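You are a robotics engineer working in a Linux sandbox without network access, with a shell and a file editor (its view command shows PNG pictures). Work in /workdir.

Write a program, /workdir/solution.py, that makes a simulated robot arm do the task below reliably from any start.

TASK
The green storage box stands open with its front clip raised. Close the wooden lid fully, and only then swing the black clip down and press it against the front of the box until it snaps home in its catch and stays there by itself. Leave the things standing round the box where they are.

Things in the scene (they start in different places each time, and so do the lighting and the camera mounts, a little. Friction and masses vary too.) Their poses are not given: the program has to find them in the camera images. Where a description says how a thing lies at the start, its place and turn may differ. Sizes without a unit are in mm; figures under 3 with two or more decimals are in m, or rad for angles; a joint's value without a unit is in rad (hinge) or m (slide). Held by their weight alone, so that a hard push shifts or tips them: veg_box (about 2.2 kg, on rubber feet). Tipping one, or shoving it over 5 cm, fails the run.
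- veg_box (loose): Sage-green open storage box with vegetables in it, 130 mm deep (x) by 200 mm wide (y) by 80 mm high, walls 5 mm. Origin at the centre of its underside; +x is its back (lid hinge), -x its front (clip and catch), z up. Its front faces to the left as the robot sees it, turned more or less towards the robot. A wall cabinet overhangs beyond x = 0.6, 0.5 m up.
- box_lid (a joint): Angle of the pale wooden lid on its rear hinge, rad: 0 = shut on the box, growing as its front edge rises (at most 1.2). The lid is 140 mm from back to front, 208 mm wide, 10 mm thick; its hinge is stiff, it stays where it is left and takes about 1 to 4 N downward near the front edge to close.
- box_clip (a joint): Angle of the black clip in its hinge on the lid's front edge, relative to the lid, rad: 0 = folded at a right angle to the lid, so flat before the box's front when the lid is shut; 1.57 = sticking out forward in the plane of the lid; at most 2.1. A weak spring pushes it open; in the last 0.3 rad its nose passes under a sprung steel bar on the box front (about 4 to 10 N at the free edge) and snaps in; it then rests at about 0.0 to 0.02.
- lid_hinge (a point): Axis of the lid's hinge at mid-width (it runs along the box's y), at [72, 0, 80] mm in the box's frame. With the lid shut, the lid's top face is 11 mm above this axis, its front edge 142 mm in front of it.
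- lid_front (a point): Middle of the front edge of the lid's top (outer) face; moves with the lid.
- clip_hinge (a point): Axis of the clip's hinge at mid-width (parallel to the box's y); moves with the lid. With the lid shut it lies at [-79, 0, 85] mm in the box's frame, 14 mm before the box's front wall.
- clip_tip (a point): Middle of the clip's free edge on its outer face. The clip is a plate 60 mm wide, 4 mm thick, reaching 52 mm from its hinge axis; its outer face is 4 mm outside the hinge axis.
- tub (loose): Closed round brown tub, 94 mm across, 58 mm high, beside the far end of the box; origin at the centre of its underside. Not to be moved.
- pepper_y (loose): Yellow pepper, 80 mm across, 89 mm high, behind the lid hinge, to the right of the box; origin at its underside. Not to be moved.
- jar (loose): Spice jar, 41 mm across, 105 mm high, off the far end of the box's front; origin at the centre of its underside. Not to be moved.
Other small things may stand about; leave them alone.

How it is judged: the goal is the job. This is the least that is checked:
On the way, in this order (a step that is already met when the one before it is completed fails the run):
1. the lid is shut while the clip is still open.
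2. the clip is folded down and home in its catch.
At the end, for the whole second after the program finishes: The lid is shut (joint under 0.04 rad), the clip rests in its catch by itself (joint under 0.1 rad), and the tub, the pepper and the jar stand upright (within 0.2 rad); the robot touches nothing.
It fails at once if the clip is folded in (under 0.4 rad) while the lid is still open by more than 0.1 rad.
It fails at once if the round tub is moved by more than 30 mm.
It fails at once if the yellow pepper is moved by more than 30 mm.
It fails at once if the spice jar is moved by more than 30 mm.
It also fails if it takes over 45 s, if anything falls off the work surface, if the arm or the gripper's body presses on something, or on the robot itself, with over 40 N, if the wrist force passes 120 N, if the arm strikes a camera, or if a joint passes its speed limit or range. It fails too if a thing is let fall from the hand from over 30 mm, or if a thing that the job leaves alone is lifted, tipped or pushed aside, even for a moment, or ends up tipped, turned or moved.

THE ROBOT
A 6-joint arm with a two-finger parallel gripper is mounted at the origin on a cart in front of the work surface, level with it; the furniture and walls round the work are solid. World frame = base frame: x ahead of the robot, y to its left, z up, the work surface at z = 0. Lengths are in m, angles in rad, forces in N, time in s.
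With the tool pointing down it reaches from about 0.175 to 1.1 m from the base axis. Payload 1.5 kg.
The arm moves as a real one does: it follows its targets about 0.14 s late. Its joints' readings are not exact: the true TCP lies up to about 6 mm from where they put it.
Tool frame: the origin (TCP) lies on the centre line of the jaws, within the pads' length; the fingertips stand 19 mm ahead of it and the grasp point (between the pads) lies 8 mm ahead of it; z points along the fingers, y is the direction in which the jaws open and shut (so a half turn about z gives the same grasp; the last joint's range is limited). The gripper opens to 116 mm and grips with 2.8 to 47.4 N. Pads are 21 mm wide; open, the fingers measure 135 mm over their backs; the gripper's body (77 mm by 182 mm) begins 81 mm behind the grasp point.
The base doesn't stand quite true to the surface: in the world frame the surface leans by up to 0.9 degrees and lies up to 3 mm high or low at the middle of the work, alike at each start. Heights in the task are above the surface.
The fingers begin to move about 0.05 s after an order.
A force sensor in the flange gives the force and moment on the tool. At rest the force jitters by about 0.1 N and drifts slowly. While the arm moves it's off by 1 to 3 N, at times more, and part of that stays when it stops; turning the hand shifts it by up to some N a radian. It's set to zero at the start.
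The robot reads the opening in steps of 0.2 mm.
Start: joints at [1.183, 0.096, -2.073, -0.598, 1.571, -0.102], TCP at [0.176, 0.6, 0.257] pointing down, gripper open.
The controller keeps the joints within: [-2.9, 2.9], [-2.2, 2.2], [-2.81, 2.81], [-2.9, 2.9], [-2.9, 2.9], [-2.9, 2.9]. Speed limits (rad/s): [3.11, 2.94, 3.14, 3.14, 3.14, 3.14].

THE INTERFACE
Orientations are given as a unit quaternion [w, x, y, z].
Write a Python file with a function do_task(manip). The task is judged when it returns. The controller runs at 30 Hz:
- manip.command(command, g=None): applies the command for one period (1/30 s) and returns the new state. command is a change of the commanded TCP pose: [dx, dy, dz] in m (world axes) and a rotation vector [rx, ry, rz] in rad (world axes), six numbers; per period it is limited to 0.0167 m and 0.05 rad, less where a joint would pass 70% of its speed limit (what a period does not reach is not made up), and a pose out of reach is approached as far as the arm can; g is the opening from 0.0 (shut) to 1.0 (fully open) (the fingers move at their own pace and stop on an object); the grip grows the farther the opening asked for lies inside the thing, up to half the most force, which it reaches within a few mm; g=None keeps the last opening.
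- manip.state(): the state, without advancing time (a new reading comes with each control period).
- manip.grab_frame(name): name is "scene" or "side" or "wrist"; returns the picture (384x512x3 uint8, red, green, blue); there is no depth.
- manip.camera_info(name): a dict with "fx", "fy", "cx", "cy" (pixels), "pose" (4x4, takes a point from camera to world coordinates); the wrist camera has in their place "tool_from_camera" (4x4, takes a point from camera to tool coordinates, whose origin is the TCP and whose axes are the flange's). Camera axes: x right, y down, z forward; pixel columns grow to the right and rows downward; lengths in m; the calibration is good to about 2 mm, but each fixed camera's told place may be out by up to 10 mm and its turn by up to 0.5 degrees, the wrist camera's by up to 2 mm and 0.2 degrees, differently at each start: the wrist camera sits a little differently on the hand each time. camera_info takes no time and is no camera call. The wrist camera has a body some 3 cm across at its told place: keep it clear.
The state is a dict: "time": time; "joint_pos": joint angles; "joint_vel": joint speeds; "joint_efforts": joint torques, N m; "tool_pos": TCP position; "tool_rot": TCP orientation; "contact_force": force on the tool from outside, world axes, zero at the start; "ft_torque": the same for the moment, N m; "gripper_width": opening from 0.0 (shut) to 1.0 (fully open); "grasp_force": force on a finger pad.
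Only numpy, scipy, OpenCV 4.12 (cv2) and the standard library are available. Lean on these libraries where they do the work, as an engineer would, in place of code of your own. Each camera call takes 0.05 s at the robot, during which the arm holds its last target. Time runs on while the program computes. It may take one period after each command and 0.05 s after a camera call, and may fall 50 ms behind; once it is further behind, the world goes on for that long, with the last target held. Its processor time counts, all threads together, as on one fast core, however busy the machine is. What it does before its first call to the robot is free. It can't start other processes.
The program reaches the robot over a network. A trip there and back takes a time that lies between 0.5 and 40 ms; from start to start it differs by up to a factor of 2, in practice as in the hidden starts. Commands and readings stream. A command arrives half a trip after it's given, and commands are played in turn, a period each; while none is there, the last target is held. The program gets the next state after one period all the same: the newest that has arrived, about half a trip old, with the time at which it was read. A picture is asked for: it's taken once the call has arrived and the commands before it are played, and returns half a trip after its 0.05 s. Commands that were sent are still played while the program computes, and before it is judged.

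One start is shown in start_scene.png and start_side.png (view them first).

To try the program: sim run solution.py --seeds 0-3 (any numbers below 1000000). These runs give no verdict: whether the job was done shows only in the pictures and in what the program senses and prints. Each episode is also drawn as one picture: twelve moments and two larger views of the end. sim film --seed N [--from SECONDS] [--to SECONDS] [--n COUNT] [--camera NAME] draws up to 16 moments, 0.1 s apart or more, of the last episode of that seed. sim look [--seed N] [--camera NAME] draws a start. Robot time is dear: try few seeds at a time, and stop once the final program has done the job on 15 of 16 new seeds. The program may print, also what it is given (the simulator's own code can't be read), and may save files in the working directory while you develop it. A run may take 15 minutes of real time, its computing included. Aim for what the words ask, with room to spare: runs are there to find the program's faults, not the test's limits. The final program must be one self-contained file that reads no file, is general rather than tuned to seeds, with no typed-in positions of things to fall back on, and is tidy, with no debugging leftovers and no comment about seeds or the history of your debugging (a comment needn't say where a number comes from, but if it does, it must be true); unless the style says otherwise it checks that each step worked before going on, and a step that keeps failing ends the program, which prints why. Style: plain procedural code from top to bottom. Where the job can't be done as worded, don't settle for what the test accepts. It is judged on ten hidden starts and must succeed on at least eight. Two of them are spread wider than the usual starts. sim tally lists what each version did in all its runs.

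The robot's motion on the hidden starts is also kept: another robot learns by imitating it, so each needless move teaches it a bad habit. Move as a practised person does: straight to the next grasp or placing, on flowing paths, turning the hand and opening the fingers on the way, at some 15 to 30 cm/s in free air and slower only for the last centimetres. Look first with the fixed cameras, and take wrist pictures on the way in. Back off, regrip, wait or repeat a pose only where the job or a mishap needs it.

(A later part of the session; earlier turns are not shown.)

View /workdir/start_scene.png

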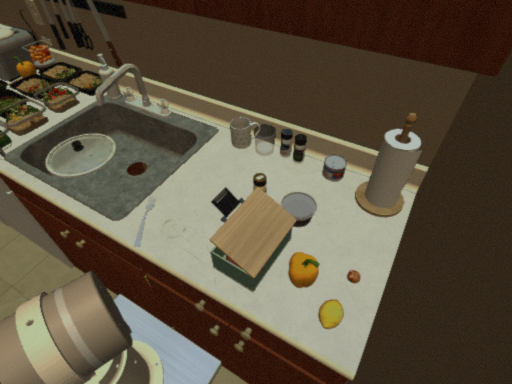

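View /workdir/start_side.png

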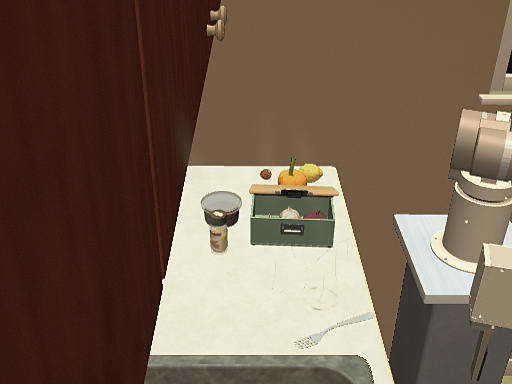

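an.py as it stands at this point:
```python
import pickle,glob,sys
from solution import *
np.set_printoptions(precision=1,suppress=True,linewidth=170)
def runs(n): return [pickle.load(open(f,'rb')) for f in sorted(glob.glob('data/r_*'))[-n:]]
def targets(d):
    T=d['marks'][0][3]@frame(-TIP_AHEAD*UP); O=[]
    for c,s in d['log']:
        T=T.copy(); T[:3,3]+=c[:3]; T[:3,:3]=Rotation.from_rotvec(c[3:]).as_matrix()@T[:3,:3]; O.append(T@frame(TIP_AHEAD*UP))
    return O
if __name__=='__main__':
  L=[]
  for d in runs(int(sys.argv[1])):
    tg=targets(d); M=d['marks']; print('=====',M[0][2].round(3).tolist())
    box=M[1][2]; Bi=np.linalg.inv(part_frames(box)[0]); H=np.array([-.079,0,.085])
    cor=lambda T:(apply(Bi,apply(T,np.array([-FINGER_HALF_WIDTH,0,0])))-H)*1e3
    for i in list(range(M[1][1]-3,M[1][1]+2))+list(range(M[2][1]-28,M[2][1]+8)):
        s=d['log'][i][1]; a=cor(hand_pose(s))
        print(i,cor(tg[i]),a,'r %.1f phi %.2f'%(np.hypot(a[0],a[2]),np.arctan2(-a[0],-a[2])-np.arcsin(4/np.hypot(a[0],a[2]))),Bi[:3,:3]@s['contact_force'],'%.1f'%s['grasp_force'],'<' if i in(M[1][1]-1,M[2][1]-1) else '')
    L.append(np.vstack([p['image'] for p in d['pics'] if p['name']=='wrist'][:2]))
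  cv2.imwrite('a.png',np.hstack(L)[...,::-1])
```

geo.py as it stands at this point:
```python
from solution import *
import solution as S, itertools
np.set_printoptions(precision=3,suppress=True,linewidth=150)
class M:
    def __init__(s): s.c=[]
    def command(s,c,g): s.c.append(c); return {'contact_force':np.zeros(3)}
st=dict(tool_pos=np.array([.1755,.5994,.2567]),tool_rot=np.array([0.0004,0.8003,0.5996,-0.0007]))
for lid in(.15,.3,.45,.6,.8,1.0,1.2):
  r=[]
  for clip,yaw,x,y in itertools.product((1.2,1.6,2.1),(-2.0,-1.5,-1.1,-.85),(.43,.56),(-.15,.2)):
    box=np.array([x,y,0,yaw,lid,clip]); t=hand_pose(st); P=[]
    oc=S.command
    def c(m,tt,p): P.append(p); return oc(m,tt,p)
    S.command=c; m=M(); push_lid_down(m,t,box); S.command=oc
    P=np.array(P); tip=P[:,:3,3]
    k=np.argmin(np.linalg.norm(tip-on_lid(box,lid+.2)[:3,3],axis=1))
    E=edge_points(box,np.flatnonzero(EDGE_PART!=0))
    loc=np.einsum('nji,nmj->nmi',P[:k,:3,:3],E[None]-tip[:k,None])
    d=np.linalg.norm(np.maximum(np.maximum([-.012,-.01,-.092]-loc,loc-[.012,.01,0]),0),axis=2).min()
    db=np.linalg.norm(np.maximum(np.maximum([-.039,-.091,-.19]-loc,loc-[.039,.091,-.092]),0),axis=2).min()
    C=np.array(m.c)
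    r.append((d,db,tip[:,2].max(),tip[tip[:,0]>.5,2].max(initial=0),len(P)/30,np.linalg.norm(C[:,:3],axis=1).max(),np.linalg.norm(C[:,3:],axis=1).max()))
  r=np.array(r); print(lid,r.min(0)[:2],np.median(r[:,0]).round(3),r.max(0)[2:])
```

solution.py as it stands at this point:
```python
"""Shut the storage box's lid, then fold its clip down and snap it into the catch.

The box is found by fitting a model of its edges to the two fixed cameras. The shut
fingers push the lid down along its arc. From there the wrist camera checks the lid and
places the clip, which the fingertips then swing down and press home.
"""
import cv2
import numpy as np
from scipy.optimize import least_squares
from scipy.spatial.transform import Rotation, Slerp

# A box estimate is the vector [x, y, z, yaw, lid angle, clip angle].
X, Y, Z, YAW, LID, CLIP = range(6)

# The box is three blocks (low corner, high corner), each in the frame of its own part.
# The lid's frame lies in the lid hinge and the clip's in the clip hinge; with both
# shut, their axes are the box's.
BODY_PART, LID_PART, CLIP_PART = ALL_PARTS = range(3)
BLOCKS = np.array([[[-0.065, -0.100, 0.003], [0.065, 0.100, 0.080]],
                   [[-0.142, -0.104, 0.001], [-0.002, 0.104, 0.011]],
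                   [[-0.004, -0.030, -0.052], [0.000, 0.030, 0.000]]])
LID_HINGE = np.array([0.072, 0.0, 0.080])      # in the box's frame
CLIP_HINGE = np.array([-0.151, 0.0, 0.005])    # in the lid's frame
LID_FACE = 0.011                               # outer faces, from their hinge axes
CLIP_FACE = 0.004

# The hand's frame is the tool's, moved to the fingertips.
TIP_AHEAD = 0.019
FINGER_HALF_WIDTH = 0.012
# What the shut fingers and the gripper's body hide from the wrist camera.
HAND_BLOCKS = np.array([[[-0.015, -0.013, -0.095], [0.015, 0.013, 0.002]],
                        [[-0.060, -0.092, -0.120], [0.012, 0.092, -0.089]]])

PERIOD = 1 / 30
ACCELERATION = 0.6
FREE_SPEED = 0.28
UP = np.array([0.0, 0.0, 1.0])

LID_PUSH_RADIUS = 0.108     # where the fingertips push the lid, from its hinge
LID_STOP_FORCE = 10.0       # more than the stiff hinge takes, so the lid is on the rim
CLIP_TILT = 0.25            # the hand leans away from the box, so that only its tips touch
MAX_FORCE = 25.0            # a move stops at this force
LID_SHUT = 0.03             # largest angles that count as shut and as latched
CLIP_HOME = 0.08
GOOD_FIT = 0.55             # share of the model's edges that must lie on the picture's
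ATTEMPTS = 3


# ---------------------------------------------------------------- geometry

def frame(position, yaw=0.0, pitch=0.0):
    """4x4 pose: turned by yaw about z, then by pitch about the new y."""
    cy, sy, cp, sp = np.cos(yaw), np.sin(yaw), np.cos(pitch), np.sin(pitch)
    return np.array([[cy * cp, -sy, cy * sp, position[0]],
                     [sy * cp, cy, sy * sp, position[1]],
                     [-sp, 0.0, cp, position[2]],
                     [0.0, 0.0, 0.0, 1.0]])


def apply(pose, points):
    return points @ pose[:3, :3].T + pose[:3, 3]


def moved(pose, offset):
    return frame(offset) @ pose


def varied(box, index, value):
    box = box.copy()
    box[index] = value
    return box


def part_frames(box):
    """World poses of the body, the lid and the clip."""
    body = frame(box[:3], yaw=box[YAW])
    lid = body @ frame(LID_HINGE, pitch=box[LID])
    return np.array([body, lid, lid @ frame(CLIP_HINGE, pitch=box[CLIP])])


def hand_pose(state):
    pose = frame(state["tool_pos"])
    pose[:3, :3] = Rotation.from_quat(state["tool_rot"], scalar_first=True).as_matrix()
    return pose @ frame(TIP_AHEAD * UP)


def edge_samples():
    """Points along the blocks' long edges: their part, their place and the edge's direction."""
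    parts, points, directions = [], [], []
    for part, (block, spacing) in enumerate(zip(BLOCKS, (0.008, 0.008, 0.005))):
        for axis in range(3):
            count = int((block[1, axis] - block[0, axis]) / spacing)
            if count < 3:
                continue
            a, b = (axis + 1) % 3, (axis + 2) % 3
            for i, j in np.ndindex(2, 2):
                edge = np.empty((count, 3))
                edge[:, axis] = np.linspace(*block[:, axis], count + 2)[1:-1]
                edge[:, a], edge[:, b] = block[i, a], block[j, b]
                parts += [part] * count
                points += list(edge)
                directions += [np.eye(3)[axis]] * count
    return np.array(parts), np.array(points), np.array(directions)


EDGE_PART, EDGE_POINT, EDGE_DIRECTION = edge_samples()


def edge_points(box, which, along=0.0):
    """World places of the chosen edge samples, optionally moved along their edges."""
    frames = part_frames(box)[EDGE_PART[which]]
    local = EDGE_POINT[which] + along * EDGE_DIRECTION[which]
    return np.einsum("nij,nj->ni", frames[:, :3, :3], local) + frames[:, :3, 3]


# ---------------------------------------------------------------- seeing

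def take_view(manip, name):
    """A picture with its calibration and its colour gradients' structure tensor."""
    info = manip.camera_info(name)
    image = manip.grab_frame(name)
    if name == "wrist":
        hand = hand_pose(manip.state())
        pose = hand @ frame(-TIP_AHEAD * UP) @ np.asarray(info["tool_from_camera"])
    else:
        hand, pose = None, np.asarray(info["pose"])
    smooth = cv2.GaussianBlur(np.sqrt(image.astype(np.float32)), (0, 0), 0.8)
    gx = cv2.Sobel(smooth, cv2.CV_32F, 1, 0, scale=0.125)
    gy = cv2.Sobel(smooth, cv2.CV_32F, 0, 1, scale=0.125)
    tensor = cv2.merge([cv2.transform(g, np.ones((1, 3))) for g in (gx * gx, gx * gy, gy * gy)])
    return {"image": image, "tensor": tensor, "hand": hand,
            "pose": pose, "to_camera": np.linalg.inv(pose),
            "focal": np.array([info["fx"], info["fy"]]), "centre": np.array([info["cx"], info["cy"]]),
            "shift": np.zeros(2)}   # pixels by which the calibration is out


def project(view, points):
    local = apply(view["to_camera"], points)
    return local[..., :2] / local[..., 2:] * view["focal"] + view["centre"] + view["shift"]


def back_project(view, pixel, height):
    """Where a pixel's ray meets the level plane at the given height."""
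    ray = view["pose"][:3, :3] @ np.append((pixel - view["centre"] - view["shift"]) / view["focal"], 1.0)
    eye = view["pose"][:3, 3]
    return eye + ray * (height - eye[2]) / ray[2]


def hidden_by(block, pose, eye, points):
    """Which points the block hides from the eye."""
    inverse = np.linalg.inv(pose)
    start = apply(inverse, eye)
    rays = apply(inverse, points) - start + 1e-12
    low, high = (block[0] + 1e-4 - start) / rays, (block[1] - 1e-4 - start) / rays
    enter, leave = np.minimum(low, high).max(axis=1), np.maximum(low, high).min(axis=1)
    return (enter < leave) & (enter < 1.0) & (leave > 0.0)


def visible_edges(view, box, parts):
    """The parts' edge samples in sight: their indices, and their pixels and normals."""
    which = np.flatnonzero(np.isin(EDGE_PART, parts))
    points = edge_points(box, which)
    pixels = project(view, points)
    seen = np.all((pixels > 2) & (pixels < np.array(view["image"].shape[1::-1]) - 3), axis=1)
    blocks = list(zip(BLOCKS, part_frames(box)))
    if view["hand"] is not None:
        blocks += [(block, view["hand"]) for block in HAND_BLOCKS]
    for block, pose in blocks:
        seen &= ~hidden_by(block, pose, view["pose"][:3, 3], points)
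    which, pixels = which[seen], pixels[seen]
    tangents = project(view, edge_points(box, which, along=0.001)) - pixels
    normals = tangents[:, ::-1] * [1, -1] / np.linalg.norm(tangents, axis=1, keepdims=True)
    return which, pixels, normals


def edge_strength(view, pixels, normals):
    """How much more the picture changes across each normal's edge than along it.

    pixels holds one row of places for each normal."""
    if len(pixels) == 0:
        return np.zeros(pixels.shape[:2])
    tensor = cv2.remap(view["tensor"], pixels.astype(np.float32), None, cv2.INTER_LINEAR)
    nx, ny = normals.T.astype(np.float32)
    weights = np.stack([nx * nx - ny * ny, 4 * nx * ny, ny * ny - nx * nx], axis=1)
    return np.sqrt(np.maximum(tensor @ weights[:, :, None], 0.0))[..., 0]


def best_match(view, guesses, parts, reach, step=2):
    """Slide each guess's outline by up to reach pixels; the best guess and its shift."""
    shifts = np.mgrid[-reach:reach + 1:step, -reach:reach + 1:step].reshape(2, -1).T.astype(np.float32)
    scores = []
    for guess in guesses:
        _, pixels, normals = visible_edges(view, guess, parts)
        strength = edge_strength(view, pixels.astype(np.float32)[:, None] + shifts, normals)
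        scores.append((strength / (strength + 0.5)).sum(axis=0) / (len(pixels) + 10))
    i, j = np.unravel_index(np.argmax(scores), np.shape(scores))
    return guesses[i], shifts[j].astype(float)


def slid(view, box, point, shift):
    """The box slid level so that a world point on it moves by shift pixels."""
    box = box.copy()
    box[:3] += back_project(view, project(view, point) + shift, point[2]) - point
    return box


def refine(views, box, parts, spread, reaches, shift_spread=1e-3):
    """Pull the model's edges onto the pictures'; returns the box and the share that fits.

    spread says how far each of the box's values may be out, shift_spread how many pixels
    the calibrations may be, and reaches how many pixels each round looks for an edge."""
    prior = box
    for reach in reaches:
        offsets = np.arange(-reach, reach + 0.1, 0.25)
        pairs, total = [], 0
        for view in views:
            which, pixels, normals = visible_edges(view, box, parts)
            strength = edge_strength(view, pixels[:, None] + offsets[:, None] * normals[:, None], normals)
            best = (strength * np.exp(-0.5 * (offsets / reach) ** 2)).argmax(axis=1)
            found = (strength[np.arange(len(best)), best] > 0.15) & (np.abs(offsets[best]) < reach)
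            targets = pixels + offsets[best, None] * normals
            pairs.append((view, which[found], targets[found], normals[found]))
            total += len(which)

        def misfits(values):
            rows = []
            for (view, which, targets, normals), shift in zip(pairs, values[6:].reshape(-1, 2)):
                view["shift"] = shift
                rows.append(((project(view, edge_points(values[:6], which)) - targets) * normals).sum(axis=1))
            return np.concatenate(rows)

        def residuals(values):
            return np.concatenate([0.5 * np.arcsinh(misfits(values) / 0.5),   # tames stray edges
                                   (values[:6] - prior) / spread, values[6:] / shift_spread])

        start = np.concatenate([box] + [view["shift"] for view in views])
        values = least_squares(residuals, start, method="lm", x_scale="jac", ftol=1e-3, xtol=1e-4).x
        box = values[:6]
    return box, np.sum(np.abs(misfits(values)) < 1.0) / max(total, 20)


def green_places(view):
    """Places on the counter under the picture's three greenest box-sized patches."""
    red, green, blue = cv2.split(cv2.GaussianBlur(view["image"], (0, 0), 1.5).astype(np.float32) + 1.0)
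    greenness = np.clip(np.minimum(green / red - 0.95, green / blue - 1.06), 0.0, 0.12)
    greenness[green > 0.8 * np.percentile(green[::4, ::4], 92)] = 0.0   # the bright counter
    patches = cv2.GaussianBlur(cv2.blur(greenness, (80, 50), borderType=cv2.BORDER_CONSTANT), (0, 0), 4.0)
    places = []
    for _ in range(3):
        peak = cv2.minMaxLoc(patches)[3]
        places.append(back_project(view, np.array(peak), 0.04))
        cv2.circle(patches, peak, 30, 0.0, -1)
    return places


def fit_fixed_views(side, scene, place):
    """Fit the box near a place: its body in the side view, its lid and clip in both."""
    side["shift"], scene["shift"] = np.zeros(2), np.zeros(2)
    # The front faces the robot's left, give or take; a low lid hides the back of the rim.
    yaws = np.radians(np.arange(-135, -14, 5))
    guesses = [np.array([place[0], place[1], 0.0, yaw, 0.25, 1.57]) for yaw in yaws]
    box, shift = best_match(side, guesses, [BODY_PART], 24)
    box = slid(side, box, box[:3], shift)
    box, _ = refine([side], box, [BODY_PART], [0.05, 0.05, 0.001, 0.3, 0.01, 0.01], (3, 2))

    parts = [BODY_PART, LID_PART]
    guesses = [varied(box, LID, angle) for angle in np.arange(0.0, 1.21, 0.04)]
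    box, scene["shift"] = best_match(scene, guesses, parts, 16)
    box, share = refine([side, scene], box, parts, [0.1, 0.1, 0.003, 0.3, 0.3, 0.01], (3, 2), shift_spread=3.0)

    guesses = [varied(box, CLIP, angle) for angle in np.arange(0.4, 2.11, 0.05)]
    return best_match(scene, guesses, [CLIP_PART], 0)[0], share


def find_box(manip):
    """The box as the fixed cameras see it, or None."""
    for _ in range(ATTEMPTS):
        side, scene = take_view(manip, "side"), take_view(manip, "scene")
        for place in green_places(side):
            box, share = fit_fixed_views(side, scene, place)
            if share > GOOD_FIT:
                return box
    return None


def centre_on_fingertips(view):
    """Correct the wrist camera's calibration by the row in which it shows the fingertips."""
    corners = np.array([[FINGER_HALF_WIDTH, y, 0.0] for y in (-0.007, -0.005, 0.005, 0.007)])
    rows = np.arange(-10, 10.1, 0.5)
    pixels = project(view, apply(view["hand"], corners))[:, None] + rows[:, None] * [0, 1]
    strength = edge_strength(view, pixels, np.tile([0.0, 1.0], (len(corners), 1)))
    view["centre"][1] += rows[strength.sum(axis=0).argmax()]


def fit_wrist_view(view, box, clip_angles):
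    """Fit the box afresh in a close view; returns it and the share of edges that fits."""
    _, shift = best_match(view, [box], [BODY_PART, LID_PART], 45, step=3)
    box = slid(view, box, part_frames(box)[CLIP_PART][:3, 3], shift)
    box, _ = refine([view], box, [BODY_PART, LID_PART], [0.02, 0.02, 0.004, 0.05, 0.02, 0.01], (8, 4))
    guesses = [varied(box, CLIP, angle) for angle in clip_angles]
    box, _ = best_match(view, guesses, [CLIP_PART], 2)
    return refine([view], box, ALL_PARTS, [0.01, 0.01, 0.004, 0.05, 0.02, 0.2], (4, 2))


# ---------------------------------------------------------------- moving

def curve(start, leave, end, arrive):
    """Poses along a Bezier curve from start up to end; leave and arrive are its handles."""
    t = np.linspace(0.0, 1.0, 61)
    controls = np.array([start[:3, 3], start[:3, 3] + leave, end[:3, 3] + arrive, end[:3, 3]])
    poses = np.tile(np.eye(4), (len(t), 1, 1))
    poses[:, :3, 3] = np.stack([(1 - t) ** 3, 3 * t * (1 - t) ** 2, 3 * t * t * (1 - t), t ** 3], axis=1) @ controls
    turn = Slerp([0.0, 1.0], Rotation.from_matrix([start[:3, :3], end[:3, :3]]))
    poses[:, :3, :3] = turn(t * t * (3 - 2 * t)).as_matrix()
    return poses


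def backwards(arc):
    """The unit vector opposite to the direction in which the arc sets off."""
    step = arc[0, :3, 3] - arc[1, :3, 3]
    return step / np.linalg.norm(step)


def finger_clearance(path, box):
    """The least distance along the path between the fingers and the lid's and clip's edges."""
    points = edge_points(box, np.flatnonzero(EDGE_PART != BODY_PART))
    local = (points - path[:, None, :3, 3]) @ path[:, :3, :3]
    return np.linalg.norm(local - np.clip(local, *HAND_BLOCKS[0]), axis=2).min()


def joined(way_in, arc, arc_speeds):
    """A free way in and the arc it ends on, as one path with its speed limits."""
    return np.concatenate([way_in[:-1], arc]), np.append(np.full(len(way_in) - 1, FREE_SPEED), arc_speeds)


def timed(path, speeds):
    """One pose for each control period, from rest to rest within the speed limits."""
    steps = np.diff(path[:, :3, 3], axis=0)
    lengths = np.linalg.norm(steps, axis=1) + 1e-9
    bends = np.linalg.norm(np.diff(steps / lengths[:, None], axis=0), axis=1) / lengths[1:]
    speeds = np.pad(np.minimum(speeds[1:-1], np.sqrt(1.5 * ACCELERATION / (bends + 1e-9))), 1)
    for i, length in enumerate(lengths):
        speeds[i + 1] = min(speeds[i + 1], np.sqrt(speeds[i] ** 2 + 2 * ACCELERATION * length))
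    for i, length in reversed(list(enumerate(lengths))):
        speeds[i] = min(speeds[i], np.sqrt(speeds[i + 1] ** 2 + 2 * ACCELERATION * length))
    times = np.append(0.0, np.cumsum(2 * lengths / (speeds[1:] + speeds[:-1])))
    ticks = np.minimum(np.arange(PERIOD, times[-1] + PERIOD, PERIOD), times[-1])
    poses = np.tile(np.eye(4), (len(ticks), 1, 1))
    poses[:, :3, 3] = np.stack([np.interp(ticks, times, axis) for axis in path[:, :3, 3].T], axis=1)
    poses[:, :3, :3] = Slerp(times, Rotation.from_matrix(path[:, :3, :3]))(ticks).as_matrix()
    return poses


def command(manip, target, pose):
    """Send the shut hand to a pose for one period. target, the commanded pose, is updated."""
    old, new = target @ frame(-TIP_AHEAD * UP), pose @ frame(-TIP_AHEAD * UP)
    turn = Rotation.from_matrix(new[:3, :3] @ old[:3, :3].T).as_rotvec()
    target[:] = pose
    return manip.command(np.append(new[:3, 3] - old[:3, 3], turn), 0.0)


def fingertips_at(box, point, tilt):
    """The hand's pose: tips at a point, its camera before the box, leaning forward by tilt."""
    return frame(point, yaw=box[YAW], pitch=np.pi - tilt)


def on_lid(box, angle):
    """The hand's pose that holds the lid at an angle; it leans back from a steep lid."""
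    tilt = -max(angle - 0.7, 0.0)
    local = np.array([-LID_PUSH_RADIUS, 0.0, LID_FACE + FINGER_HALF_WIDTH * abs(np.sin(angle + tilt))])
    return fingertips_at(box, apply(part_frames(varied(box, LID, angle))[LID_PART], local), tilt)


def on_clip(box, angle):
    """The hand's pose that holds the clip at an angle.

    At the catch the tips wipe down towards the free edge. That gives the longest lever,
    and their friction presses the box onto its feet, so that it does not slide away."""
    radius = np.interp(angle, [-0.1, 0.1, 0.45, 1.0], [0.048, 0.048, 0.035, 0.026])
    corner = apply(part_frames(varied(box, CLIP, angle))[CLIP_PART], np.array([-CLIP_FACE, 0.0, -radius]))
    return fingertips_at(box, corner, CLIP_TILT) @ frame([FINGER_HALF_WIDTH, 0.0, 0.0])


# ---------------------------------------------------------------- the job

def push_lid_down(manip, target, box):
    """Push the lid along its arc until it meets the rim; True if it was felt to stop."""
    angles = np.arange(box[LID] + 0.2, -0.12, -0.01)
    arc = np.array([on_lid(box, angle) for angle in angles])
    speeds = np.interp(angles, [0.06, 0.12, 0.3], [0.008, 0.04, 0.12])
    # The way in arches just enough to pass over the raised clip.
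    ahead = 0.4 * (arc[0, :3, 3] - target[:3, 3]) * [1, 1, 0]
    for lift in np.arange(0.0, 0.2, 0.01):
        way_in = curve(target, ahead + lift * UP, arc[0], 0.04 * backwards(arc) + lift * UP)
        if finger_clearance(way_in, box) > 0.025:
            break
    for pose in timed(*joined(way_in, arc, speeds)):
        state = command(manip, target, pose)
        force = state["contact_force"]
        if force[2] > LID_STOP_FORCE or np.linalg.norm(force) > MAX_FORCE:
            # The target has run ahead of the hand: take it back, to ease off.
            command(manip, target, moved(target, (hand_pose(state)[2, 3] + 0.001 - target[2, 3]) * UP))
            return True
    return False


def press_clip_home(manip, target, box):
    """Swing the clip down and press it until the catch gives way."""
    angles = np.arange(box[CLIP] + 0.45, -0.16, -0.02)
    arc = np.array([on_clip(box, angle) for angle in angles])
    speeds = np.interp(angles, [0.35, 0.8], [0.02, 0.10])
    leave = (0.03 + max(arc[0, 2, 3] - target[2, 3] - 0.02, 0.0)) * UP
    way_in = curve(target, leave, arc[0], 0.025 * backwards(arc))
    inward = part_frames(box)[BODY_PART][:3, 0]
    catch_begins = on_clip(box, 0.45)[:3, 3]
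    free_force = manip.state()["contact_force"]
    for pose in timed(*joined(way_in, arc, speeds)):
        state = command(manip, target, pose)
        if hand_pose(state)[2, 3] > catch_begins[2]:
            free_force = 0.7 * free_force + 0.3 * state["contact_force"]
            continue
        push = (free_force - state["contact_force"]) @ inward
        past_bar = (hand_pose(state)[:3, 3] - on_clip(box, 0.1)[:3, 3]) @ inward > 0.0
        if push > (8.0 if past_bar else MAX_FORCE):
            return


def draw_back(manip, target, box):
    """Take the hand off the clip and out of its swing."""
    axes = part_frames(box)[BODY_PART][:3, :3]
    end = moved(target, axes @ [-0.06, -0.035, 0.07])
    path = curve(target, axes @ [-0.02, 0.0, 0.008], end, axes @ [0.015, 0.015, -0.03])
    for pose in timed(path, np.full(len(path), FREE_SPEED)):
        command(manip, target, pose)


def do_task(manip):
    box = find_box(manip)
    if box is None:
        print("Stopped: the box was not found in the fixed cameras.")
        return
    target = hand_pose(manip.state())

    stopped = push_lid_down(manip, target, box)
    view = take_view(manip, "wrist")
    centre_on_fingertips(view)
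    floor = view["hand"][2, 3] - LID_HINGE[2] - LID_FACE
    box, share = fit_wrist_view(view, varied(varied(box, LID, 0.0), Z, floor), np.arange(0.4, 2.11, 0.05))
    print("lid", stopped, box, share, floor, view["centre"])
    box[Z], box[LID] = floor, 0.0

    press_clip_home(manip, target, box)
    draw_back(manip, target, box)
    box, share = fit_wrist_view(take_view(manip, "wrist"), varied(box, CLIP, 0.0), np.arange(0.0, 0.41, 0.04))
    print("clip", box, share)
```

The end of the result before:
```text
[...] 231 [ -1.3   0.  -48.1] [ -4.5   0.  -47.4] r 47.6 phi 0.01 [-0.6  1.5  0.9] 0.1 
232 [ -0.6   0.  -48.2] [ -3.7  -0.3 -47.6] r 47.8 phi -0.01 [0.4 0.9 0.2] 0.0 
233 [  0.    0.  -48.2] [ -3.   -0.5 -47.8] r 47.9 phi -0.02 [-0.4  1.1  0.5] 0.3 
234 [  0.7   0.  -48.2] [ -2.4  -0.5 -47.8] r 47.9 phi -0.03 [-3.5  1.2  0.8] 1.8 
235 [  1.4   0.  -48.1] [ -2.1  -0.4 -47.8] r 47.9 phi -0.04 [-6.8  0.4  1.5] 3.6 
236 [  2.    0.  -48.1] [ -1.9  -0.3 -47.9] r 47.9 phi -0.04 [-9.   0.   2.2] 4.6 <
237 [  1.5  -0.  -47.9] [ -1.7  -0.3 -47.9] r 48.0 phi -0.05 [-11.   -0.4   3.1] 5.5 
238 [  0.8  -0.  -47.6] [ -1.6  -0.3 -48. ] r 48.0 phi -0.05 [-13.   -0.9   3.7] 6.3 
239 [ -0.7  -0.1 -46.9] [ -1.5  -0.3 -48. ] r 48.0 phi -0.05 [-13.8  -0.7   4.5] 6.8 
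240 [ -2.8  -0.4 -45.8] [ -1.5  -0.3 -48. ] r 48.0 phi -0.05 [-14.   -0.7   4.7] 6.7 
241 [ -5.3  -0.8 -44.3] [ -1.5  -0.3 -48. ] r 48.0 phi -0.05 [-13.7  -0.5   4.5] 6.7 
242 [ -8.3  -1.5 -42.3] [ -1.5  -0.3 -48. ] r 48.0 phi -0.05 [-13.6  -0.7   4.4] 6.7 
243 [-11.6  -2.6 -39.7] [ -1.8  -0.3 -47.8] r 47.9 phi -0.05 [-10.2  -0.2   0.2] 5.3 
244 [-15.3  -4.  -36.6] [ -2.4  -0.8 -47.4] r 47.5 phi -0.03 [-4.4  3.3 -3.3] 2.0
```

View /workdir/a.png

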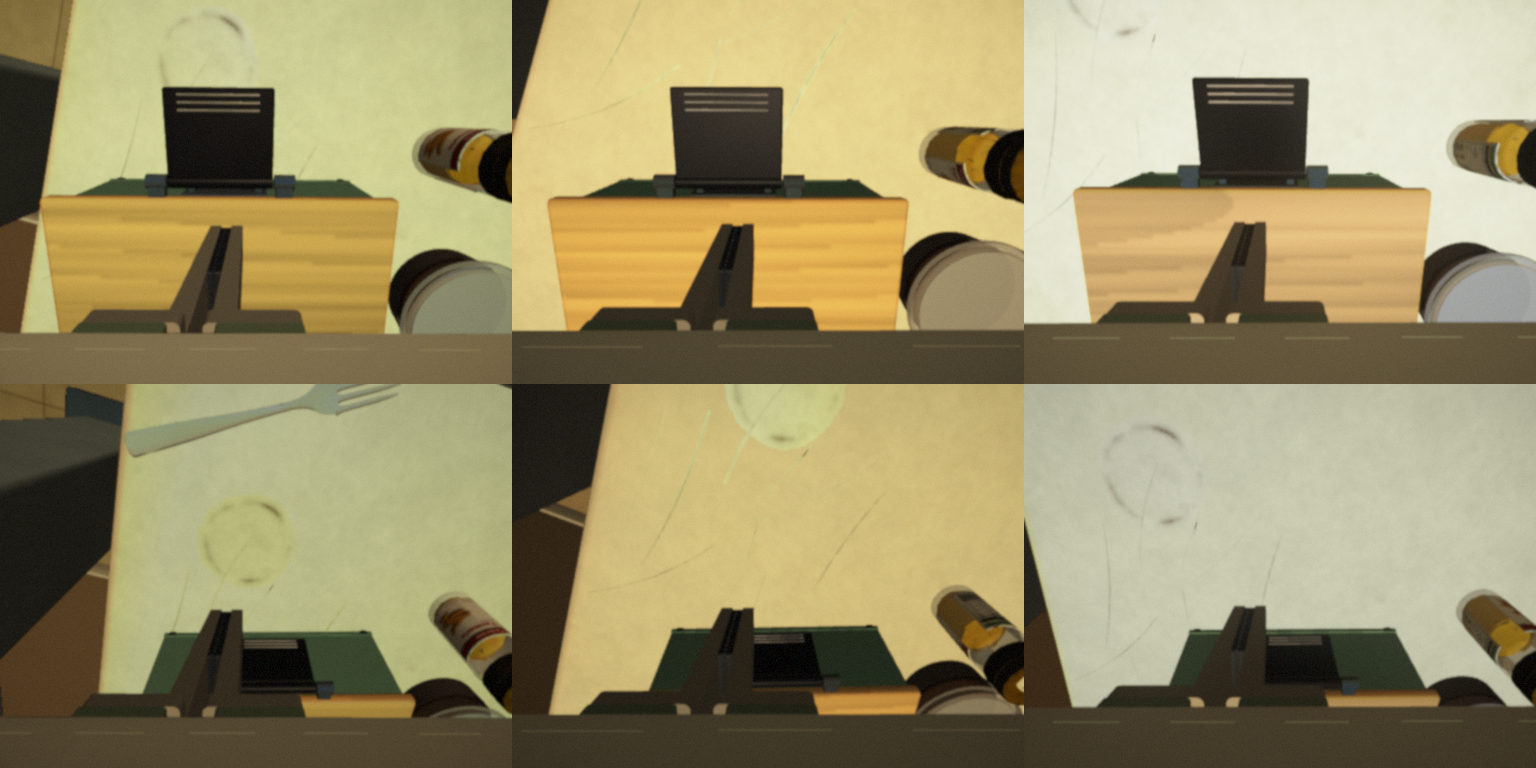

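```bash
cd /workdir; cat > tw2.py <<'E'
from an import *
np.set_printoptions(precision=4)
class Rep:
    def __init__(s,d,p): s.d=d;s.p=p
    def camera_info(s,n): return s.d['infos'][n]
    def grab_frame(s,n): return s.p['image']
    def state(s): return s.p['state']
def view_of(d,p): return take_view(Rep(d,p),p['name'])
def over(v,box,r0,r1,c0,c1,k,gam=.6):
    im=cv2.resize((255*(v['image'][r0:r1,c0:c1]/255)**gam).astype(np.uint8),None,fx=k,fy=k,interpolation=cv2.INTER_CUBIC)
    w,px,n=visible_edges(v,box,ALL_PARTS)
    for p,q in zip(px,EDGE_PART[w]): cv2.circle(im,tuple(np.round((p-[c0,r0]+.5)*k-.5).astype(int).tolist()),2,[(255,0,0),(0,0,255),(0,255,255)][q],-1)
    return im[...,::-1]
if __name__=='__main__':
  L=[]
  for d in runs(3):
    p=[p for p in d['pics'] if p['name']=='wrist'][1]; v=view_of(d,p)
    box,sh=fit_wrist_view(v,varied(d['marks'][1][2],CLIP,0),np.arange(0,.41,.04)); print(box,sh,p['state']['joint_vel'])
    L.append(over(v,box,235,335,130,430,5))
  cv2.imwrite('a.png',np.vstack(L))
E
python3 tw2.py
```

View /workdir/a.png

```text
[ 0.448   0.0258 -0.0005 -1.2773 -0.0105  0.0778] 0.8804347826086957 [ 0.0632 -0.1836 -0.0076  0.2045 -0.0006  0.0667]
[ 0.4886 -0.077   0.0006 -1.1506 -0.002   0.0762] 0.78125 [ 0.0362 -0.1936 -0.0356  0.1905 -0.0049  0.0419]
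[ 0.5172 -0.022  -0.0015 -1.4479  0.027   0.1459] 0.7920792079207921 [ 0.0531 -0.1203 -0.0104  0.1345  0.0247  0.0505]
```

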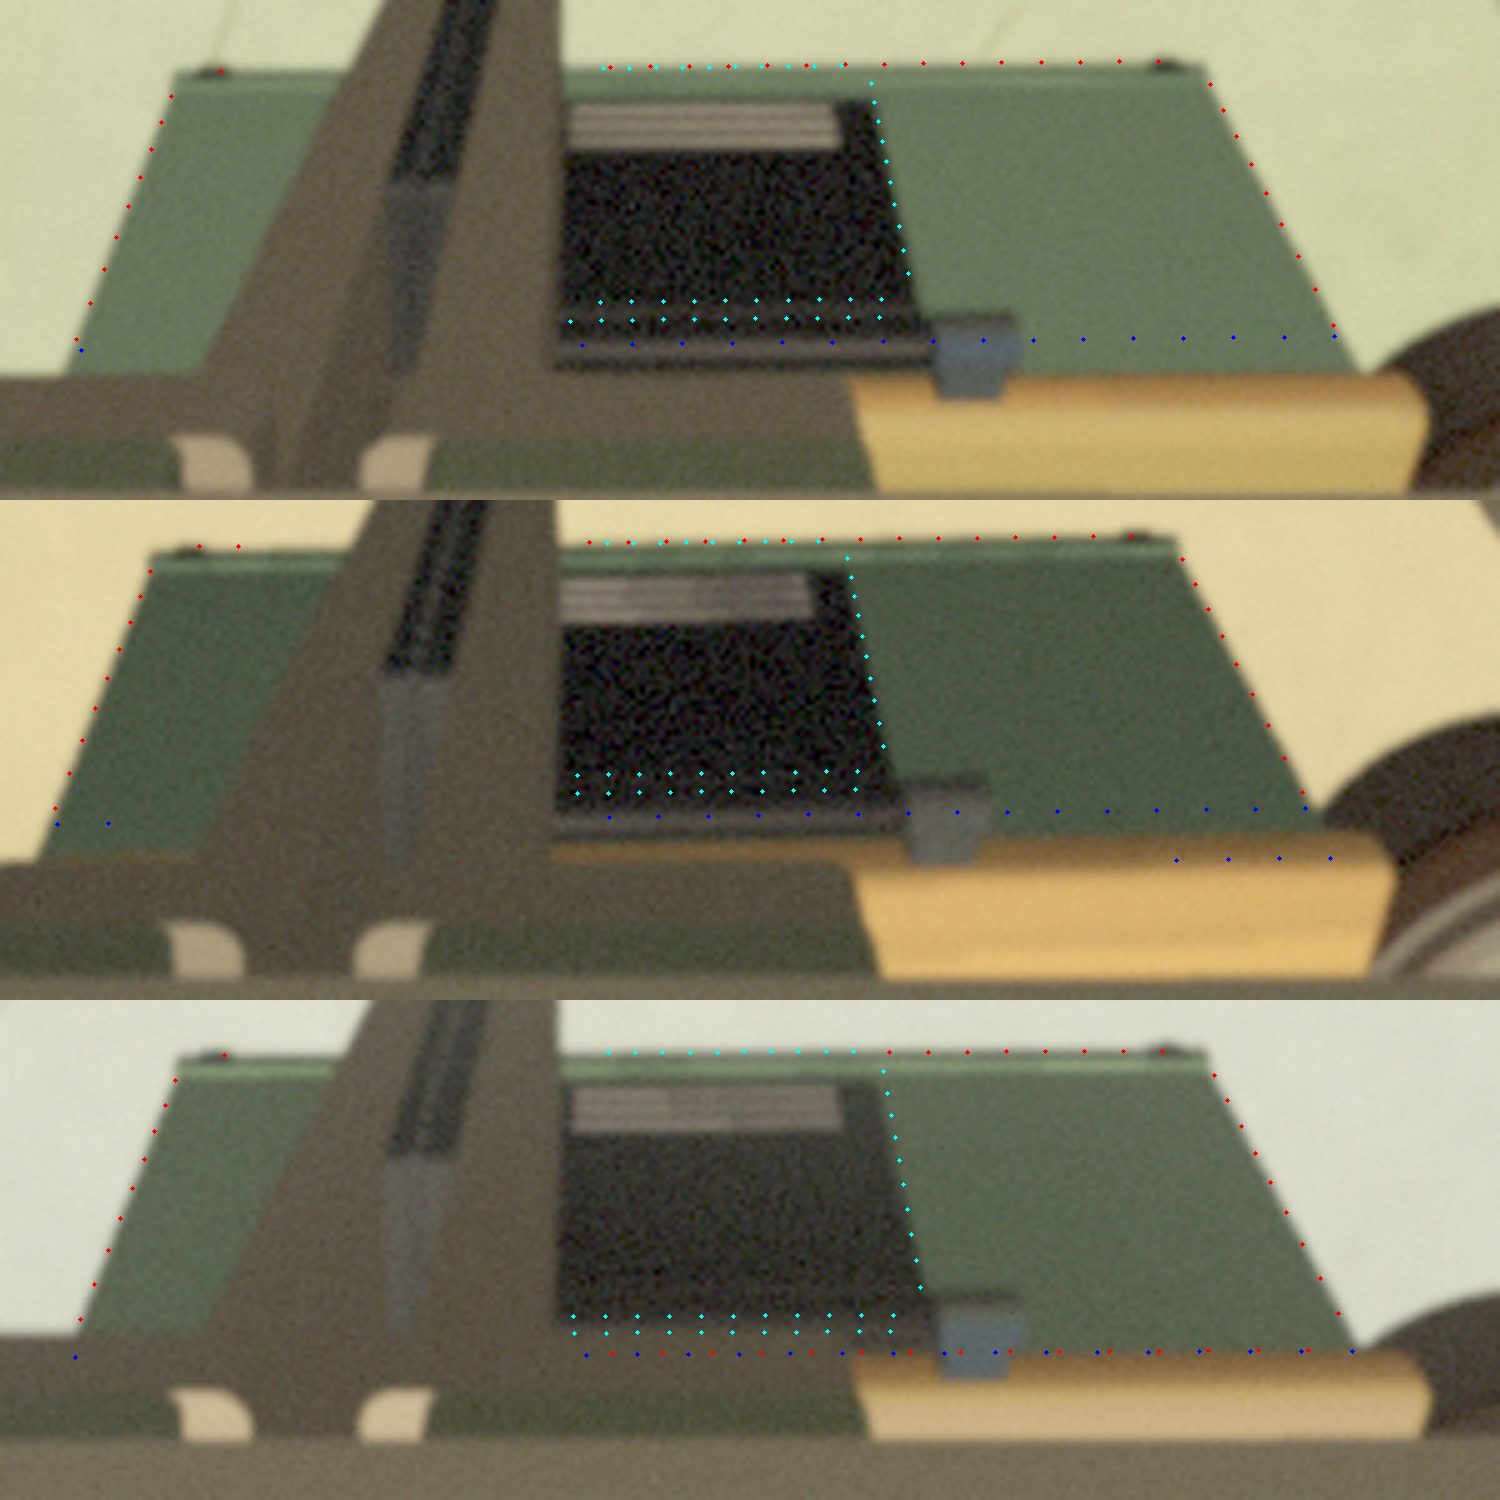

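```bash
cd /workdir; python3 - <<'E'
s=open('solution.py').read()
s=s.replace("import numpy as np\n","import numpy as np\nfrom scipy.interpolate import CubicHermiteSpline\n")
a=s.index("LID_PUSH_RADIUS ="); b=s.index("# ---------------------------------------------------------------- geometry")
s=s[:a]+'''LID_PUSH_RADIUS = 0.108     # where the fingertips push the lid, from its hinge
LID_STOP_FORCE = 9.0        # more than the stiff hinge takes, so the lid is on the rim
LID_SHUT = 0.03             # largest lid angle that counts as shut
RIM_TOLERANCE = 0.015       # how far from its expected height the shut lid may be felt
CLIP_TILT = 0.25            # the hand leans away from the box, so that only its tips touch
BAR_ANGLE = 0.21            # clip angle at which its nose is felt to meet the catch's bar
MAX_FORCE = 25.0            # a push stops at this force
GOOD_FIT = 0.55             # share of the model's edges that must lie on the picture's
ATTEMPTS = 3


'''+s[b:]
a=s.index("def centre_on_fingertips"); b=s.index("# ---------------------------------------------------------------- moving")
s=s[:a]+'''def colours_at(view, points):
    pixels = project(view, points).astype(np.float32)
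    return cv2.remap(view["image"], pixels, None, cv2.INTER_LINEAR).astype(float)


def take_wrist_view(manip):
    """A wrist view, its calibration corrected by the row where the dark fingertips begin."""
    view = take_view(manip, "wrist")
    across = np.arange(-0.006, 0.0061, 0.0003) + FINGER_HALF_WIDTH
    points = apply(view["hand"], np.array([[[x, y, 0.0] for y in (-0.007, -0.005, 0.005, 0.007)] for x in across]))
    brightness = colours_at(view, points).mean(axis=(1, 2))
    rows = project(view, points[:, 0])[:, 1]
    view["centre"][1] += rows[np.argmax(np.gradient(brightness))] - np.interp(FINGER_HALF_WIDTH, across, rows)
    return view


def fit_wrist_view(view, box, reach):
    """Fit the shut box within reach pixels of an estimate; also the share of edges that fits."""
    parts = [BODY_PART, LID_PART]
    _, shift = best_match(view, [box], parts, reach, step=3)
    box = slid(view, box, part_frames(box)[CLIP_PART][:3, 3], shift)
    return refine([view], box, parts, [0.02, 0.02, 0.004, 0.05, 0.02, 0.01], (8, 4))


def fit_open_clip(view, box):
    """Add the clip's angle to a wrist view's fit; also the share of edges that fits."""
    guesses = [varied(box, CLIP, angle) for angle in np.arange(0.4, 2.11, 0.05)]
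    box, _ = best_match(view, guesses, [CLIP_PART], 2)
    return refine([view], box, ALL_PARTS, [0.01, 0.01, 0.004, 0.05, 0.02, 0.2], (4, 2))


def clip_is_down(view, box):
    """Whether the green wall shows right up to the folded clip's side, and ends there.

    A clip that has sprung up is nearer to the camera and covers the strip beside it."""
    clip = part_frames(varied(box, CLIP, 0.0))[CLIP_PART]

    def greenness(y_from, y_to):
        patch = [[[-CLIP_FACE, y, z] for y in np.linspace(y_from, y_to, 6)] for z in np.linspace(-0.038, -0.02, 12)]
        red, green, blue = colours_at(view, apply(clip, np.array(patch))).mean(axis=(0, 1))
        return green - (red + blue) / 2

    return greenness(0.022, 0.027) < 0.5 * greenness(0.05, 0.065) < greenness(0.033, 0.037)


'''+s[b:]
s=s.replace('''    poses = np.tile(np.eye(4), (len(ticks), 1, 1))
    poses[:, :3, 3] = np.stack([np.interp(ticks, times, axis) for axis in path[:, :3, 3].T], axis=1)
    poses[:, :3, :3] = Slerp(times, Rotation.from_matrix(path[:, :3, :3]))(ticks).as_matrix()
''','''    distances = np.append(0.0, np.cumsum(lengths))
    covered = np.clip(CubicHermiteSpline(times, distances, speeds)(ticks), 0.0, distances[-1])
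    poses = np.tile(np.eye(4), (len(ticks), 1, 1))
    poses[:, :3, 3] = np.stack([np.interp(covered, distances, axis) for axis in path[:, :3, 3].T], axis=1)
    poses[:, :3, :3] = Slerp(distances, Rotation.from_matrix(path[:, :3, :3]))(covered).as_matrix()
''')
s=s.replace("[-0.1, 0.1, 0.45, 1.0], [0.048, 0.048, 0.035, 0.026]","[0.1, 0.45, 1.0], [0.048, 0.035, 0.026]")
a=s.index("def push_lid_down")
s=s[:a]+'''def push_lid_down(manip, target, box):
    """Push the lid along its arc until it meets the rim; True if it was felt to stop."""
    angles = np.arange(box[LID] + 0.2, -0.14, -0.01)
    arc = np.array([on_lid(box, angle) for angle in angles])
    speeds = np.interp(angles, [0.06, 0.12, 0.3], [0.008, 0.04, 0.12])
    # The way in arches just enough to pass over the raised clip.
    room = min(0.025, 0.9 * finger_clearance(np.array([target, arc[0]]), box))
    ahead = 0.4 * (arc[0, :3, 3] - target[:3, 3]) * [1, 1, 0]
    for lift in np.arange(0.0, 0.2, 0.01):
        way_in = curve(target, ahead + 0.3 * lift * UP, arc[0], 0.04 * backwards(arc) + lift * UP)
        if finger_clearance(way_in, box) > room:
            break
    for pose in timed(*joined(way_in, arc, speeds)):
        state = command(manip, target, pose)
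        force = state["contact_force"]
        if force[2] > LID_STOP_FORCE or np.linalg.norm(force) > MAX_FORCE:
            # The target has run ahead of the hand: take it back, to ease off.
            command(manip, target, moved(target, (hand_pose(state)[2, 3] + 0.001 - target[2, 3]) * UP))
            return True
    return False


def press_clip_home(manip, target, box):
    """Swing the clip down and press it; True if the catch gave way and the clip then stopped."""
    angles = np.arange(box[CLIP] + 0.45, -0.26, -0.02)
    arc = np.array([on_clip(box, angle) for angle in angles])
    speeds = np.interp(angles, [0.0, 0.3, 0.7], [0.012, 0.025, 0.10])
    way_in = curve(target, 0.035 * UP, arc[0], 0.025 * backwards(arc))
    inward = part_frames(box)[BODY_PART][:3, 0]
    listen_below = on_clip(box, 0.45)[2, 3]
    bar = on_clip(box, BAR_ANGLE)[:3, 3] @ inward + 0.004   # at the latest, until it is felt
    free_force = manip.state()["contact_force"]
    gave_way = False
    for pose in timed(*joined(way_in, arc, speeds)):
        state = command(manip, target, pose)
        tips, force = hand_pose(state)[:3, 3], state["contact_force"]
        if np.linalg.norm(force) > MAX_FORCE and tips[2] < box[Z] + LID_HINGE[2]:
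            return False
        if tips[2] > listen_below:
            free_force = 0.7 * free_force + 0.3 * force
            continue
        push = (free_force - force) @ inward
        if gave_way and push > 4.0:
            return True
        if push > 2.5:
            bar = min(bar, tips @ inward)
        if push < 2.0 and tips @ inward > bar + 0.004:
            gave_way = True
    return False


def draw_back(manip, target, offset, leave):
    """Take the hand away by an offset, setting off in the direction of leave."""
    path = curve(target, leave, moved(target, offset), -0.35 * offset)
    for pose in timed(path, np.full(len(path), FREE_SPEED)):
        command(manip, target, pose)


def shut_lid(manip, target, box):
    """Shut the lid; returns the box as the wrist camera then sees it, or None."""
    for _ in range(ATTEMPTS):
        stopped = push_lid_down(manip, target, box)
        view = take_wrist_view(manip)
        excess = view["hand"][2, 3] - on_lid(box, 0.0)[2, 3]
        if not stopped or abs(excess) > RIM_TOLERANCE:
            print(f"The lid was not felt on the rim: the push ended {1000 * excess:+.0f} mm from it.")
        else:
            height = box[Z] + excess
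            seen, _ = fit_wrist_view(view, varied(varied(box, LID, 0.0), Z, height), 45)
            seen, share = fit_open_clip(view, seen)
            if share > GOOD_FIT and seen[LID] < LID_SHUT:
                return varied(varied(seen, LID, 0.0), Z, height)
            print(f"The lid does not look shut: {seen[LID]:.2f} rad, {share:.0%} of the edges fit.")
        box = varied(box, LID, max(excess / LID_PUSH_RADIUS, 0.0))
        draw_back(manip, target, 0.04 * UP, 0.01 * UP)
    return None


def latch_clip(manip, target, box):
    """Snap the clip into its catch and take the hand away; True if the clip stays there."""
    open_angle = box[CLIP]
    for _ in range(ATTEMPTS):
        felt_home = press_clip_home(manip, target, box)
        # Out of the clip's swing, and aside so that the fingers do not hide it.
        axes = part_frames(box)[BODY_PART][:3, :3]
        draw_back(manip, target, axes @ [-0.06, -0.035, 0.07], axes @ [-0.02, 0.0, 0.008])
        view = take_wrist_view(manip)
        seen, share = fit_wrist_view(view, varied(box, CLIP, 0.0), 21)
        down = clip_is_down(view, seen)
        if felt_home and down:
            return True
        print(f"The clip is not latched: felt home {felt_home}, seen down {down}.")
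        box = varied(box, CLIP, BAR_ANGLE if down else open_angle)
        if share > GOOD_FIT:
            box[[X, Y, YAW]] = seen[[X, Y, YAW]]
    return False


def do_task(manip):
    box = find_box(manip)
    if box is None:
        print("Stopped: the fixed cameras do not show the box.")
        return
    target = hand_pose(manip.state())

    box = shut_lid(manip, target, box)
    if box is None:
        print("Stopped: the lid would not shut.")
        return

    if not latch_clip(manip, target, box):
        print("Stopped: the clip would not stay in its catch.")
        return
    print("The lid is shut and the clip is in its catch.")
'''
open('solution.py','w').write(s)
E
python3 geo.py
cat > tw3.py <<'E'
from tw2 import *
import solution as S
for d in runs(int(sys.argv[1])):
    W=[p for p in d['pics'] if p['name']=='wrist']
    o=[]
    for p in W: o.append(take_wrist_view(Rep(d,p))['centre'][1]-d['infos']['wrist']['cy'])
    b=[m for m in d['marks'] if m[0]=='press_clip_home'][0][2]
    for p in W[1:]:
        v=take_wrist_view(Rep(d,p)); seen,sh=fit_wrist_view(v,varied(b,CLIP,0),21)
        clip=part_frames(varied(seen,CLIP,0))[2]; G=[]
        for y0,y1 in((.022,.027),(.033,.037),(.05,.065)):
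            c=colours_at(v,apply(clip,np.array([[[-CLIP_FACE, y, z] for y in np.linspace(y0,y1, 6)] for z in np.linspace(-0.038, -0.02, 12)]))).mean(axis=(0,1)); G.append(c[1]-(c[0]+c[2])/2)
        print(np.round(o,1),seen-b,round(sh,2),np.round(G,1),clip_is_down(v,seen))
E
python3 tw3.py 6
```

```text
0.15 [0.028 0.096] 0.038 [0.238 0.181 6.733 0.009 0.029]
0.3 [0.028 0.085] 0.033 [0.244 0.211 6.967 0.009 0.029]
0.45 [0.028 0.073] 0.03 [0.256 0.239 7.2   0.009 0.029]
0.6 [0.027 0.069] 0.03 [0.276 0.267 7.467 0.009 0.036]
0.8 [0.028 0.069] 0.03 [0.303 0.3   7.9   0.009 0.036]
1.0 [0.015 0.069] 0.029 [0.309 0.308 8.067 0.01  0.036]
1.2 [0.    0.069] 0.02 [0.307 0.306 8.3   0.01  0.036]
[6.5 6.5] [ 0.0003  0.0014 -0.0047  0.0058  0.     -1.4323] 0.97 [ 0.7 11.6 11.9] True
[7.  7.5] [ 0.0006  0.0019 -0.0044  0.0059  0.     -1.6102] 0.97 [-0.2 12.3 11.8] True
[7.5 7.5] [ 0.0001  0.0017 -0.006   0.0046  0.     -1.6889] 1.0 [ 0.1 16.5 16.5] True
[7.5 7.5] [-0.0011  0.0008 -0.0069 -0.009   0.0443 -1.6941] 0.78 [-0.2 19.3 19. ] True
[5.5 5.5] [-0.0007 -0.0002 -0.0055 -0.0132  0.0087 -1.6324] 0.66 [-0.3 11.2 11.1] True
[3.5 3.5] [-0.0011  0.0007 -0.0066 -0.006   0.0179 -1.7356] 0.67 [ 2.5 12.7 12.7] True
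```

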